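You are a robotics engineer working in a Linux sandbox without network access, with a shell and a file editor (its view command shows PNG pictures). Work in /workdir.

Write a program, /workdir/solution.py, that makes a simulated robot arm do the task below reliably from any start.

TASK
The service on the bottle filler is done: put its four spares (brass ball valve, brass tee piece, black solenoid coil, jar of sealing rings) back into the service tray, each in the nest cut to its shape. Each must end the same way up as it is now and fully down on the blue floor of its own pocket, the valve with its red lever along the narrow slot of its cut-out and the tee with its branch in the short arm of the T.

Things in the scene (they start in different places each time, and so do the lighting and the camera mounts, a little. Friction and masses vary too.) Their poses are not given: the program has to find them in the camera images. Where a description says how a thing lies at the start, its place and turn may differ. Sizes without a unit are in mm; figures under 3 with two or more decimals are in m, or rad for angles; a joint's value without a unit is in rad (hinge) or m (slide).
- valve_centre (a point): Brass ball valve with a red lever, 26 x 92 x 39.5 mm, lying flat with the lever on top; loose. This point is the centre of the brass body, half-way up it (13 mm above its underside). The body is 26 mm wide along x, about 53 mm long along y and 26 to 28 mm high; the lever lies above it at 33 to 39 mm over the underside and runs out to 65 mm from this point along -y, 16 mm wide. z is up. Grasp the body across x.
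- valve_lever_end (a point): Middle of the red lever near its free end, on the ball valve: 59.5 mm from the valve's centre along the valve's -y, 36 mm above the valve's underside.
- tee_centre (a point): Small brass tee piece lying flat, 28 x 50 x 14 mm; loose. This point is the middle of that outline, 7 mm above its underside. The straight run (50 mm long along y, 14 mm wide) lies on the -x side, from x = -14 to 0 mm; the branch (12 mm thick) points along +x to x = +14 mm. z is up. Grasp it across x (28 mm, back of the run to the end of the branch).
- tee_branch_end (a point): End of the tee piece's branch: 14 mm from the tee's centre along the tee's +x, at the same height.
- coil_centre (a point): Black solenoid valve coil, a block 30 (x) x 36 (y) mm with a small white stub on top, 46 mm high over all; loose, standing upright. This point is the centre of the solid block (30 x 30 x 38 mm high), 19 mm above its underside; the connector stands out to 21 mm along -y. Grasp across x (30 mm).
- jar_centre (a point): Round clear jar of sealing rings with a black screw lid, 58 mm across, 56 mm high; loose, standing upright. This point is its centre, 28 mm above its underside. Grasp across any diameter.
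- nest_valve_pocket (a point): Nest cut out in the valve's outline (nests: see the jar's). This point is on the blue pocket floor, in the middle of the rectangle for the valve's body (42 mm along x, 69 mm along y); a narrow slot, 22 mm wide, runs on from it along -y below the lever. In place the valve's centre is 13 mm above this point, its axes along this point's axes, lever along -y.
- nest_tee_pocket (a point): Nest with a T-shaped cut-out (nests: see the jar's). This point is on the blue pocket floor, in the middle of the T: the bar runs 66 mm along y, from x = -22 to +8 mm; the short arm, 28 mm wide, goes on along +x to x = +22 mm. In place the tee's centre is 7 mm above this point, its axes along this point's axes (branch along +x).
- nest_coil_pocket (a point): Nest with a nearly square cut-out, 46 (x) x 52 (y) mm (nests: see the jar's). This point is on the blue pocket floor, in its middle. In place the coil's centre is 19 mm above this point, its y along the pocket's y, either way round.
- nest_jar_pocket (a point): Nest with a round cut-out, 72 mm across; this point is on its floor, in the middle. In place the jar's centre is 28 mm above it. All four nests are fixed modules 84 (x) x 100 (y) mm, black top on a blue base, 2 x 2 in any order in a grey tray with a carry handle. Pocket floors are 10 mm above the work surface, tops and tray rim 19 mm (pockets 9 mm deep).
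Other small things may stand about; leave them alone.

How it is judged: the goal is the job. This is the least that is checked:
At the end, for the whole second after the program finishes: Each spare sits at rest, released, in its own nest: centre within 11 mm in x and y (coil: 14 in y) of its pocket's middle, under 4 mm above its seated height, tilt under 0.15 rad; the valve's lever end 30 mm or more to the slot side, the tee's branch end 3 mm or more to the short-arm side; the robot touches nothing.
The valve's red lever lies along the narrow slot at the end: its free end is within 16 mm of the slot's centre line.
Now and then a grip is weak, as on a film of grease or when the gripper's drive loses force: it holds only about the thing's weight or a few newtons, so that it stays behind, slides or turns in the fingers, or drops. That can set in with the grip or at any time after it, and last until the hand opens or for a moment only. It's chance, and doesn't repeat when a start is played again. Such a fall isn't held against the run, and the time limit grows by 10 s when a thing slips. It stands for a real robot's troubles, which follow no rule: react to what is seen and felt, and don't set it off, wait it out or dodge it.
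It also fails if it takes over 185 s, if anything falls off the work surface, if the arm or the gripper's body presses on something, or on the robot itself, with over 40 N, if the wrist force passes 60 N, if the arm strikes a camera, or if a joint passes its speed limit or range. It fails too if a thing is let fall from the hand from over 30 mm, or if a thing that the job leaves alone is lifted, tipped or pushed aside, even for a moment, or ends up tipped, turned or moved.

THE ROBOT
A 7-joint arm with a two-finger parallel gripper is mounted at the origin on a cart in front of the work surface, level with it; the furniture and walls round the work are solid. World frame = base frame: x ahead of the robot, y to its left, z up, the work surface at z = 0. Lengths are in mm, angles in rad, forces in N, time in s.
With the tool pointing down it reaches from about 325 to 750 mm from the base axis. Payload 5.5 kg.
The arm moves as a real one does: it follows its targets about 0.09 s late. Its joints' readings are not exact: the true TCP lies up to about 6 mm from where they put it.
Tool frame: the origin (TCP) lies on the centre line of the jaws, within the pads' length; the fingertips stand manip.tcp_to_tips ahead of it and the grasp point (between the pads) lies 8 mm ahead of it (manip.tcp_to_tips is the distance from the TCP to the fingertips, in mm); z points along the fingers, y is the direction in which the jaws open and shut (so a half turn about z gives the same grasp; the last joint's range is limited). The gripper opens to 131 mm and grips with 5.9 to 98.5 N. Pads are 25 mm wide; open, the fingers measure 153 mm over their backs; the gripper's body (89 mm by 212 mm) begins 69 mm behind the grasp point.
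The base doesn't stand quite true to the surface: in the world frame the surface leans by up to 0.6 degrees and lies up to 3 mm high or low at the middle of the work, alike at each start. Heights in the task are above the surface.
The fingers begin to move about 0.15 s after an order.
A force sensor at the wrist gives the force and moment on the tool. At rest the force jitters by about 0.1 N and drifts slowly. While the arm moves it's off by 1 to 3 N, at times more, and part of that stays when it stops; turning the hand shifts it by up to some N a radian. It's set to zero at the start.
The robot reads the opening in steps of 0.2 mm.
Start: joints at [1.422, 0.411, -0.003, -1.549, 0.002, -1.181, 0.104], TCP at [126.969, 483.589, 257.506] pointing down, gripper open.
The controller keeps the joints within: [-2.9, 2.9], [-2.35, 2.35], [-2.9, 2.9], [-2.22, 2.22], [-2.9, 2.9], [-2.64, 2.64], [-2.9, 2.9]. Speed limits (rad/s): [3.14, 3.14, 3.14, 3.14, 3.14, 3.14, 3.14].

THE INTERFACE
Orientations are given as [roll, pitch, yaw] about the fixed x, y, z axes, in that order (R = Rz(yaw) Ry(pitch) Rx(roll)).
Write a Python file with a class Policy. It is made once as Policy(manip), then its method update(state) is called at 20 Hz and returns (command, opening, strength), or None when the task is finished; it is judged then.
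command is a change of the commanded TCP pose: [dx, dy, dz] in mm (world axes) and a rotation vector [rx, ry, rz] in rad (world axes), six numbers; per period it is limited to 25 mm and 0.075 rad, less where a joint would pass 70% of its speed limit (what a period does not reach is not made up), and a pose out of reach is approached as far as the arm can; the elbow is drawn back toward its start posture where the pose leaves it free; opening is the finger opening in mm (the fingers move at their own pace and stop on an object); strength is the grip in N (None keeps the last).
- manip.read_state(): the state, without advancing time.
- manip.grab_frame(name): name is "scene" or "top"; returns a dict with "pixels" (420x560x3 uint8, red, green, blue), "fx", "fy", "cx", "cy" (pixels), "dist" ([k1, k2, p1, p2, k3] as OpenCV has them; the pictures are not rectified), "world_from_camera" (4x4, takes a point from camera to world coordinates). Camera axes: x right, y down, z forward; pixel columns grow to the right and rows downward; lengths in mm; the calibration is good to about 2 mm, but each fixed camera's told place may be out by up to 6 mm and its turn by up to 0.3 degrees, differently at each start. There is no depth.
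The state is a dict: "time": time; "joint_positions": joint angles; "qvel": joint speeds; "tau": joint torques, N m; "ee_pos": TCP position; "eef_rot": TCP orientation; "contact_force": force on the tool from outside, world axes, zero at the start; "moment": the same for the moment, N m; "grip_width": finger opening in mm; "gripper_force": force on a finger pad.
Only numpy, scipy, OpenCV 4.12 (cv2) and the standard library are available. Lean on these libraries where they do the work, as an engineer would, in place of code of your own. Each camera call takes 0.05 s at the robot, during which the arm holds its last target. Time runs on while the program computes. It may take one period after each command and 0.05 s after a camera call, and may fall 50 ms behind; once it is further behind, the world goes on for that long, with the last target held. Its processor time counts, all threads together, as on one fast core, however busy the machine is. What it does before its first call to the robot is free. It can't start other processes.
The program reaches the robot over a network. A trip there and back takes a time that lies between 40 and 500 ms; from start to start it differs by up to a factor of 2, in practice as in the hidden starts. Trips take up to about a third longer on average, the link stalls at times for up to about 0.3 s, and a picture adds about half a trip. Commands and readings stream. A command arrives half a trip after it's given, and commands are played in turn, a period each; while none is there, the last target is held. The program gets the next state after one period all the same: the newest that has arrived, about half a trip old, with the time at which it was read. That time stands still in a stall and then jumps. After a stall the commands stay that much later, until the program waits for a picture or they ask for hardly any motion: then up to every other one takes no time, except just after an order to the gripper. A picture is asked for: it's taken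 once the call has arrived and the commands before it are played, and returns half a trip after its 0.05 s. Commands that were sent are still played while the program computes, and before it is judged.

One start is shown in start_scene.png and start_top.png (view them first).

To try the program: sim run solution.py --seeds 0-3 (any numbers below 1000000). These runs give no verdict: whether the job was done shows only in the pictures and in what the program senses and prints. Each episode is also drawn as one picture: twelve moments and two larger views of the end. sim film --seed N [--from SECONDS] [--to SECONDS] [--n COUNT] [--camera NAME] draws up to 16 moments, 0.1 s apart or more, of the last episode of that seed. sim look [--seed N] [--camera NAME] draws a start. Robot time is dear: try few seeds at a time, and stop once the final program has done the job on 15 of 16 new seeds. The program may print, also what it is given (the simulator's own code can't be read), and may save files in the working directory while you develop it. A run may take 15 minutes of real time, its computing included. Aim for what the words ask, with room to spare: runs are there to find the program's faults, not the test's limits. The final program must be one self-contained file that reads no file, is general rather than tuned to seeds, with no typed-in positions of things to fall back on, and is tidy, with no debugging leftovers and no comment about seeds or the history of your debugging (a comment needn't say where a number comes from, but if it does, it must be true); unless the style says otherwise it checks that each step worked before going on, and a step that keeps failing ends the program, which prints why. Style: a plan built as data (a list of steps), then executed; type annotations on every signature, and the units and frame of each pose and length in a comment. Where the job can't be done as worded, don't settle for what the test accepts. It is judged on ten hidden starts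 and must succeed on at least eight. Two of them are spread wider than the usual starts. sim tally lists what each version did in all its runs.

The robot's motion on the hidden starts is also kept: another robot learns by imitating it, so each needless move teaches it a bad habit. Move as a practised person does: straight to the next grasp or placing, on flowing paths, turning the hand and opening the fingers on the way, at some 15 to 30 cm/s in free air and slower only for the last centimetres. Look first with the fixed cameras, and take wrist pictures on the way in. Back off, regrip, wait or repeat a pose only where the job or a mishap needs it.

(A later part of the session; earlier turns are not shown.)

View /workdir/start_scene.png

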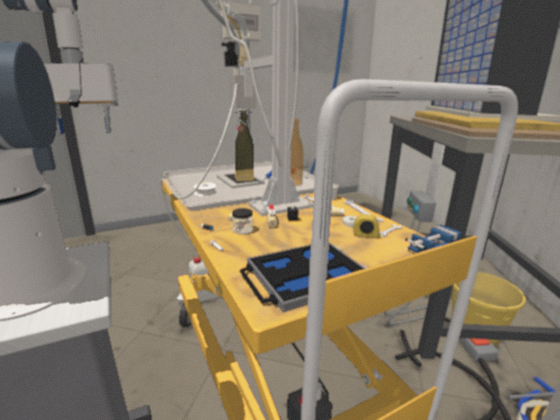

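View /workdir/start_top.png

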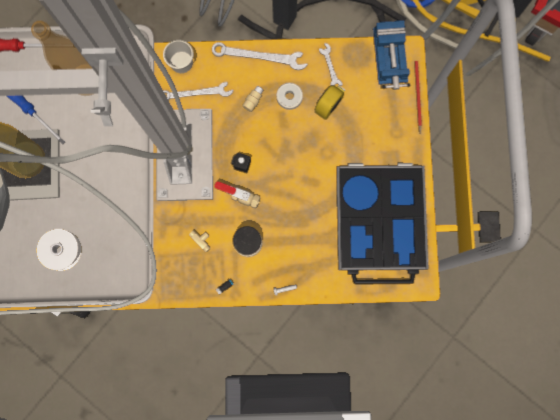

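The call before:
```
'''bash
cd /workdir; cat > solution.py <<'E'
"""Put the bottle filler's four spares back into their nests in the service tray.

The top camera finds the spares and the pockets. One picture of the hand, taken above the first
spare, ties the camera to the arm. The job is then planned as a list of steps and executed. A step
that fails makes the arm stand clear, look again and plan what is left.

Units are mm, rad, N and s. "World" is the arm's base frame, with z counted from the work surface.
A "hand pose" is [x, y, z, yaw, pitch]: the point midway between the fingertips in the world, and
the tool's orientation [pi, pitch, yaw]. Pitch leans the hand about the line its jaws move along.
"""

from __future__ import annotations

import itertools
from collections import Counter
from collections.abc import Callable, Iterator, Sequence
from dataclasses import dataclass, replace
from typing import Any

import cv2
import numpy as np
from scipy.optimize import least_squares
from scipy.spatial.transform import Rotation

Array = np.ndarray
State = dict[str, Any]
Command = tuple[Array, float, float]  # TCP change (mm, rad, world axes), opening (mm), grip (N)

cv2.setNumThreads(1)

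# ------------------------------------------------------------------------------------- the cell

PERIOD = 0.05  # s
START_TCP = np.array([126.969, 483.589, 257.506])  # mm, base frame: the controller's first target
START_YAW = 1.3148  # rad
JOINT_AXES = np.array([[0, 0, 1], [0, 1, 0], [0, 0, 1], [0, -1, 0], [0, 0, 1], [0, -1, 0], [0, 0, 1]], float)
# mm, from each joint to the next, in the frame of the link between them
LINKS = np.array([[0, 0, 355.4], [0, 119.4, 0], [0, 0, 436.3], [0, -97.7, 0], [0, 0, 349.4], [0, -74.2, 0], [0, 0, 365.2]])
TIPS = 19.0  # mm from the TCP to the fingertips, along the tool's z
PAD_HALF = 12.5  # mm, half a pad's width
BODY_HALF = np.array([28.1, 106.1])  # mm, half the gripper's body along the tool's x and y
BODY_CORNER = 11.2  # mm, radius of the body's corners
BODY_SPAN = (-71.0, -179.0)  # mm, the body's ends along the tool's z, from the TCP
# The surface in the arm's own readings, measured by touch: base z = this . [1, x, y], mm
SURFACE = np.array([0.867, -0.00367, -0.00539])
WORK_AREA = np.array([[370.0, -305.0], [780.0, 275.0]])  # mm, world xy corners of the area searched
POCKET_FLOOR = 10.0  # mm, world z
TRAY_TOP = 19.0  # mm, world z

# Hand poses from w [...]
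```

```text
0 0.57 0.56 0.26 T20.8 n0.73 s0.80 3 True 0 y0.9 o74|jar y0.9 P-0.08 c69|y0.6 o46|coil y-0.2 c59 b-90|y-1.0 o44|tee y-3.3 P0.16 c45 b-45|y-0.7 o42|valve y-0.2 c50|y-0.2 o38
1 0.59 1.16 2.52 T21.9 n0.77 s0.68 3 True 0 y0.9 o46|coil y0.2 P-0.16 c59 b45|y-0.8 o42|valve y-3.0 c50|y-2.2 o44|tee y0.2 P0.08 c45 b-90|y1.4 o74|jar y1.4 P-0.08 c74 b-45|y1.4 o70
2 0.62 0.72 0.77 T24.5 n0.80 s0.66 3 True -45 y0.5 o74|jar y0.5 P-0.16 c69|y1.5 o46|coil y-0.2 c59 b-90|y0.1 o42 h|valve y-3.3 P-0.08 c87 b-90 h|y-0.6 o44 h|tee y-3.3 c45 h|y-2.4 o40
3 0.57 0.66 1.04 T22.2 n0.77 s0.61 3 True -45 y0.9 o74|jar y0.9 c69|y1.1 o44|tee y0.0 P-0.16 c45|y-0.3 o42|valve y0.0 c50|y-0.8 o46 h|coil y0.0 P0.08 c90 h|y0.0 o42
4 0.51 0.59 0.32 T20.5 n0.67 s0.66 4 True 0 y1.3 o74|jar y1.3 c69|y1.7 o46|coil y-0.2 P-0.08 c59|y0.3 o44|tee y-0.2 c45|y-1.8 o42|valve y-0.2 P0.16 c55 b45|y-0.2 o38
5 0.47 1.05 0.76 T23.7 n0.68 s0.68 4 True 0 y0.5 o74|jar y0.5 c69|y-0.0 o44|tee y-3.2 c45|y-0.4 o46|coil y-0.1 P0.24 c59|y-1.0 o42 h|valve y-0.1 c97 b-45 h|y-0.1 o38
6 0.50 0.61 0.47 T22.6 n0.85 s0.72 4 True 0 y0.5 o44|tee y-0.1 c45|y-0.1 o74|jar y-0.1 c69|y0.1 o42|valve y-3.2 P-0.16 c50 b90|y0.1 o46 h|coil y-0.1 c59 b-45 h|y-0.1 o42
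7 0.52 2.81 4.18 T23.2 n0.83 s0.64 3 True -45 y2.4 o42|valve y-0.1 c50|y0.8 o44|tee y3.0 c45|y2.2 o74 b45|jar y1.5 c100 b-45|y-0.3 o46 HAZ4|coil y-0.1 P0.32 c64 b-45 HAZ4|y-0.1 o42
8 0.54 0.30 0.29 T21.8 n0.68 s0.79 4 True 0 y1.7 o74|jar y1.7 c69|y1.2 o44|tee y0.1 c45|y-1.1 o42|valve y0.1 c55|y0.0 o46 h|coil y0.1 c90 b-45 h|y0.1 o42
9 0.51 1.47 0.86 T22.2 n0.68 s0.72 4 True 0 y-1.3 o42|valve y0.1 c50|y0.9 o74|jar y0.9 P-0.16 c69|y1.9 o46|coil y0.1 c59 b-45|y-0.3 o44 h|tee y0.1 c92 h|y0.1 o40
10 0.47 0.33 0.40 T21.4 n0.86 s0.63 2 True 0 y1.3 o74|jar y1.3 c69 b-45|y0.7 o42|valve y-0.1 c50|y-0.4 o44|tee y-3.3 c45|y-2.4 o46|coil y-3.3 P0.24 c90|y-2.4 o42
11 0.45 0.95 0.77 T21.2 n0.70 s0.73 3 True 0 y0.9 o74|jar y0.9 P-0.08 c69|y0.3 o42|valve y-0.2 P-0.08 c50|y0.2 o46 h|coil y-0.2 c59 h|y-0.1 o44|tee y3.0 P0.16 c82 HAZ0|y2.8 o40
12 0.55 0.81 0.45 T22.9 n0.68 s0.75 4 True 0 y1.7 o74|jar y1.7 c69|y2.0 o46|coil y-0.1 P-0.08 c59 b45|y0.4 o42|valve y-3.3 c87 b45|y-2.4 o44 h|tee y-3.3 c45 h|y-2.4 o40
13 0.55 1.38 0.33 T22.1 n0.87 s0.75 3 True 0 y0.6 o38|valve y-3.3 P-0.08 c50|y-2.1 o74|jar y-2.1 c69|y-1.8 o46|coil y-0.1 P0.24 c59|y-1.2 o44 h|tee y-0.1 c82 h|y-0.1 o40
14 0.52 0.66 0.35 T23.1 n0.77 s0.68 3 True 0 y1.3 o74|jar y1.3 c69|y1.0 o44|tee y-3.0 c66 b-45|y-0.9 o46|coil y0.1 c59|y-0.8 o42|valve y-3.0 P0.24 c50 b-45|y-2.4 o38
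15 0.55 0.49 0.16 T18.7 n0.83 s0.65 3 True 0 y1.3 o74|jar y1.3 c69|y1.4 o44|tee y-0.2 c45|y-0.2 o42|valve y-0.2 c50|y-1.1 o46|coil y-0.2 P0.24 c59|y-0.2 o42
16 FAIL the tee cannot be moved without striking the furniture
17 0.53 0.94 2.19 T21.6 n0.94 s0.70 2 True 0 y-0.1 o46|coil y-0.1 c59|y-0.3 o42|valve y-3.2 c50|y-2.3 o44|tee y-3.2 P0.24 c46|y-2.0 o74 h|jar y-2.0 c100 h|y-2.0 o70
18 0.50 0.71 0.39 T21.5 n0.63 s0.78 3 True 0 y1.7 o74|jar y1.7 c69|y0.8 o44|tee y3.0 P-0.16 c45|y2.2 o46|coil y-0.2 c59|y-0.9 o42|valve y-0.2 P0.24 c50|y-0.2 o38
19 0.54 0.73 2.23 T21.7 n0.67 s0.59 2 True 0 y1.3 o42|valve y-0.2 c50|y0.6 o46|coil y-0.2 c59|y-1.0 o74|jar y-1.0 P0.16 c100|y0.2 o44 h|tee y-0.2 c82 b-45 h|y-0.2 o40
20 0.56 0.70 0.60 T20.9 n0.91 s0.71 3 True 0 y0.9 o74|jar y0.9 c69 b-90|y0.6 o46|coil y-0.0 c59 b-90|y0.3 o44|tee y0.0 c45|y-0.6 o42|valve y-3.1 P0.48 c50|y-2.4 o38 HAZ56
21 0.53 0.43 0.43 T21.2 n0.86 s0.71 2 True -45 y1.7 o42|valve y3.0 c50|y1.8 o74|jar y1.8 c69|y-0.3 o46|coil y-0.2 P-0.24 c106|y-1.1 o44 h|tee y-0.2 c76 b-45 h|y-0.2 o40
22 0.60 0.89 0.69 T21.9 n0.69 s0.68 4 True -45 y-0.3 o42|valve y0.1 c50|y-0.2 o44|tee y-3.1 c45 b-45|y-1.9 o74|jar y-1.9 c69 b90|y-0.2 o46 h|coil y0.1 c59 h|y0.1 o42
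23 0.65 1.93 0.66 T19.7 n0.89 s0.73 3 True 0 y0.9 o74|jar y0.9 P-0.16 c90|y0.4 o46|coil y-0.2 c59|y-0.8 o42|valve y-0.2 c50|y0.2 o44 HAZ0|tee y-0.2 P-0.48 c96|y-0.2 o40
24 0.58 1.25 0.80 T22.1 n0.82 s0.67 4 True 0 y2.5 o42|valve y-0.0 c50|y0.8 o44|tee y-0.0 c45|y-0.0 o74|jar y-0.0 P-0.08 c69|y0.2 o46 HAZ3 h|coil y-0.0 P0.32 c106 b-45 HAZ3 h|y-0.0 o42 HAZ2
25 0.51 0.64 0.35 T21.1 n0.95 s0.68 3 True 0 y1.2 o46|coil y-0.0 c59|y0.4 o74|jar y0.4 P-0.16 c69|y1.3 o44|tee y-0.0 c45|y-0.9 o42 b45|valve y-3.2 c55 b-45|y-2.4 o38
26 0.56 2.61 0.62 T21.0 n0.87 s0.69 3 True 0 y0.8 o44|tee y0.1 P-0.08 c45|y0.1 o74|jar y0.1 c69|y0.6 o46|coil y0.1 c59|y-2.3 o34|valve y0.1 P0.40 c55|y0.1 o38
27 0.60 0.33 0.62 T24.8 n0.77 s0.66 3 True 0 y1.3 o74|jar y1.3 c69|y-0.2 o46|coil y-0.1 c59 b-90|y-0.2 o42|valve y-3.2 P-0.16 c50 b-45|y0.2 o44 h|tee y-0.1 c92 h|y-0.1 o40
28 0.57 0.63 0.45 T22.2 n0.74 s0.67 4 True 0 y1.3 o46|coil y-0.2 P-0.08 c96|y-0.7 o44|tee y-0.2 c45 b-45|y-0.2 o74|jar y-0.2 c69|y0.5 o42|valve y-3.3 c97|y-2.4 o38
29 0.63 0.52 0.27 T21.6 n0.64 s0.63 3 True 0 y1.3 o74|jar y1.3 c69|y1.3 o46|coil y-0.1 P-0.08 c59|y-0.0 o44|tee y-0.1 c78|y-0.5 o42|valve y-3.2 P0.08 c50 b45 h|y-2.4 o38
30 0.56 0.67 0.60 T20.6 n0.82 s0.65 3 True 0 y0.9 o74|jar y0.9 c69 b-45|y1.8 o46|coil y0.0 c59 b-90|y-1.0 o44|tee y0.0 c45|y1.3 o42|valve y0.0 P-0.08 c97 b-45|y0.0 o38
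31 0.60 1.15 0.67 T22.0 n0.80 s0.68 4 True 0 y0.9 o74|jar y0.9 c69 b-90|y-0.3 o46|coil y-0.0 c59|y0.3 o44|tee y-3.2 P-0.24 c46 b90|y-1.8 o42|valve y-0.0 P0.32 c50 b45|y-0.0 o38
32 0.60 0.32 0.20 T22.5 n0.76 s0.74 4 True 0 y1.3 o74|jar y1.3 c69 b-45|y-0.5 o46 h|coil y-0.1 c59 h|y-2.1 o42|valve y-0.1 c50|y0.2 o44 h|tee y-0.1 c45 b-45 h|y-0.1 o40
33 0.63 0.49 0.47 T21.6 n0.60 s0.79 4 True 0 y1.3 o74|jar y1.3 c69|y1.1 o44|tee y-0.1 P-0.16 c45 b45|y-0.3 o46|coil y-0.1 P-0.16 c64|y1.9 o42 h|valve y-0.1 c55 b-90 h|y-0.1 o38
34 0.63 0.52 0.10 T20.1 n0.92 s0.78 3 True 0 y1.3 o74|jar y1.3 c69 b-45|y1.7 o46|coil y0.0 c59|y1.3 o42|valve y0.0 c50|y-0.8 o44|tee y0.0 c45 h|y0.0 o40
35 0.60 0.55 0.26 T21.1 n0.92 s0.66 2 True 0 y1.3 o74|jar y1.3 c69 b-45|y0.8 o46|coil y0.2 P-0.24 c59|y1.3 o44|tee y0.2 P-0.16 c66|y-1.6 o42|valve y0.2 c50|y0.2 o38
36 0.60 0.65 0.68 T22.4 n0.80 s0.65 4 True 0 y1.3 o74|jar y1.3 c69|y-0.8 o46|coil y-0.0 P0.24 c59|y-1.5 o44|tee y-0.0 c45 b90|y-1.3 o42 h|valve y-0.0 P-0.08 c97 b-45 h|y-0.0 o38
37 0.56 1.52 0.82 T23.2 n0.67 s0.64 4 True 0 y2.7 o42|valve y0.1 c50|y1.3 o74|jar y1.3 P-0.16 c69|y-0.9 o46|coil y0.1 c59|y-1.6 o44|tee y0.1 c92|y0.1 o40
38 0.52 4.58 8.60 T24.0 n0.73 s0.67 4 True -90 y2.7 o44|tee y0.0 c45|y0.2 o42|valve y-3.1 c50|y-1.4 o46|coil y0.0 c59|y0.0 o74 h|jar y0.0 c106 h|y0.0 o70
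39 0.61 1.44 0.60 T25.1 n0.69 s0.56 4 True -45 y0.5 o74|jar y0.5 P-0.24 c69|y0.2 o44|tee y-3.2 c45|y-0.8 o42|valve y-3.2 P0.08 c50 b45 h|y-0.0 o46 h|coil y-0.1 c59 h|y-0.1 o42
40 0.53 0.86 0.59 T21.7 n0.73 s0.62 3 True 0 y1.5 o42|valve y-0.2 c50|y-1.2 o46|coil y-0.2 c59 b-45|y-0.2 o74|jar y-0.2 P-0.08 c69|y2.1 o44 h|tee y-0.2 c45 b-45 h|y-0.2 o40
41 0.56 0.84 0.46 T20.7 n0.81 s0.73 3 True -45 y1.3 o42|valve y0.1 c50|y0.1 o74|jar y0.1 c69|y-1.4 o46|coil y0.1 P0.16 c59|y0.6 o44|tee y0.1 P-0.16 c92|y0.1 o40
42 0.52 1.47 0.52 T21.5 n0.83 s0.66 4 True 0 y0.9 o74|jar y0.9 P-0.16 c90|y-0.2 o46|coil y0.1 c59 b45|y-0.7 o42|valve y-3.1 c50 b45|y-2.7 o44 h|tee y-3.1 c82 h|y-2.4 o40
43 0.52 2.09 0.86 T21.5 n0.80 s0.62 3 True -45 y0.9 o74|jar y0.9 P-0.16 c69 b-45|y2.1 o44|tee y0.1 P-0.08 c45|y-0.4 o42|valve y0.1 P0.08 c50|y1.9 o46|coil y0.1 P-0.24 c59|y0.1 o42
44 0.56 2.68 1.15 T20.6 n0.82 s0.72 3 True 0 y0.7 o44|tee y-3.0 c45 b-45|y-2.2 o42|valve y-3.0 P0.08 c50|y-2.2 o74|jar y-2.2 P0.16 c69|y-2.5 o46 h|coil y-3.0 c90 b-45 h|y-2.4 o42
45 0.59 0.61 0.13 T20.2 n0.76 s0.63 3 True 0 y1.7 o74|jar y1.7 c69|y2.4 o44|tee y0.1 c45|y-0.0 o46|coil y0.1 P-0.16 c59|y-1.2 o42|valve y0.1 c50|y0.1 o38
46 0.50 0.43 0.49 T21.6 n0.83 s0.79 4 True 0 y1.3 o74|jar y1.3 c69|y0.3 o42|valve y0.0 c50|y-1.3 o46|coil y0.0 P0.24 c106|y1.0 o44 b45|tee y0.0 c45 b-45|y0.0 o40
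47 0.52 3.87 4.92 T21.5 n0.58 s0.70 3 True -45 y1.5 o42|valve y-0.2 c50|y-0.7 o46|coil y-0.2 P0.32 c59|y-2.1 o44|tee y-0.2 P0.08 c45 b-45|y-0.6 o74 h|jar y-0.6 c69 b-45|y-0.6 o70
```

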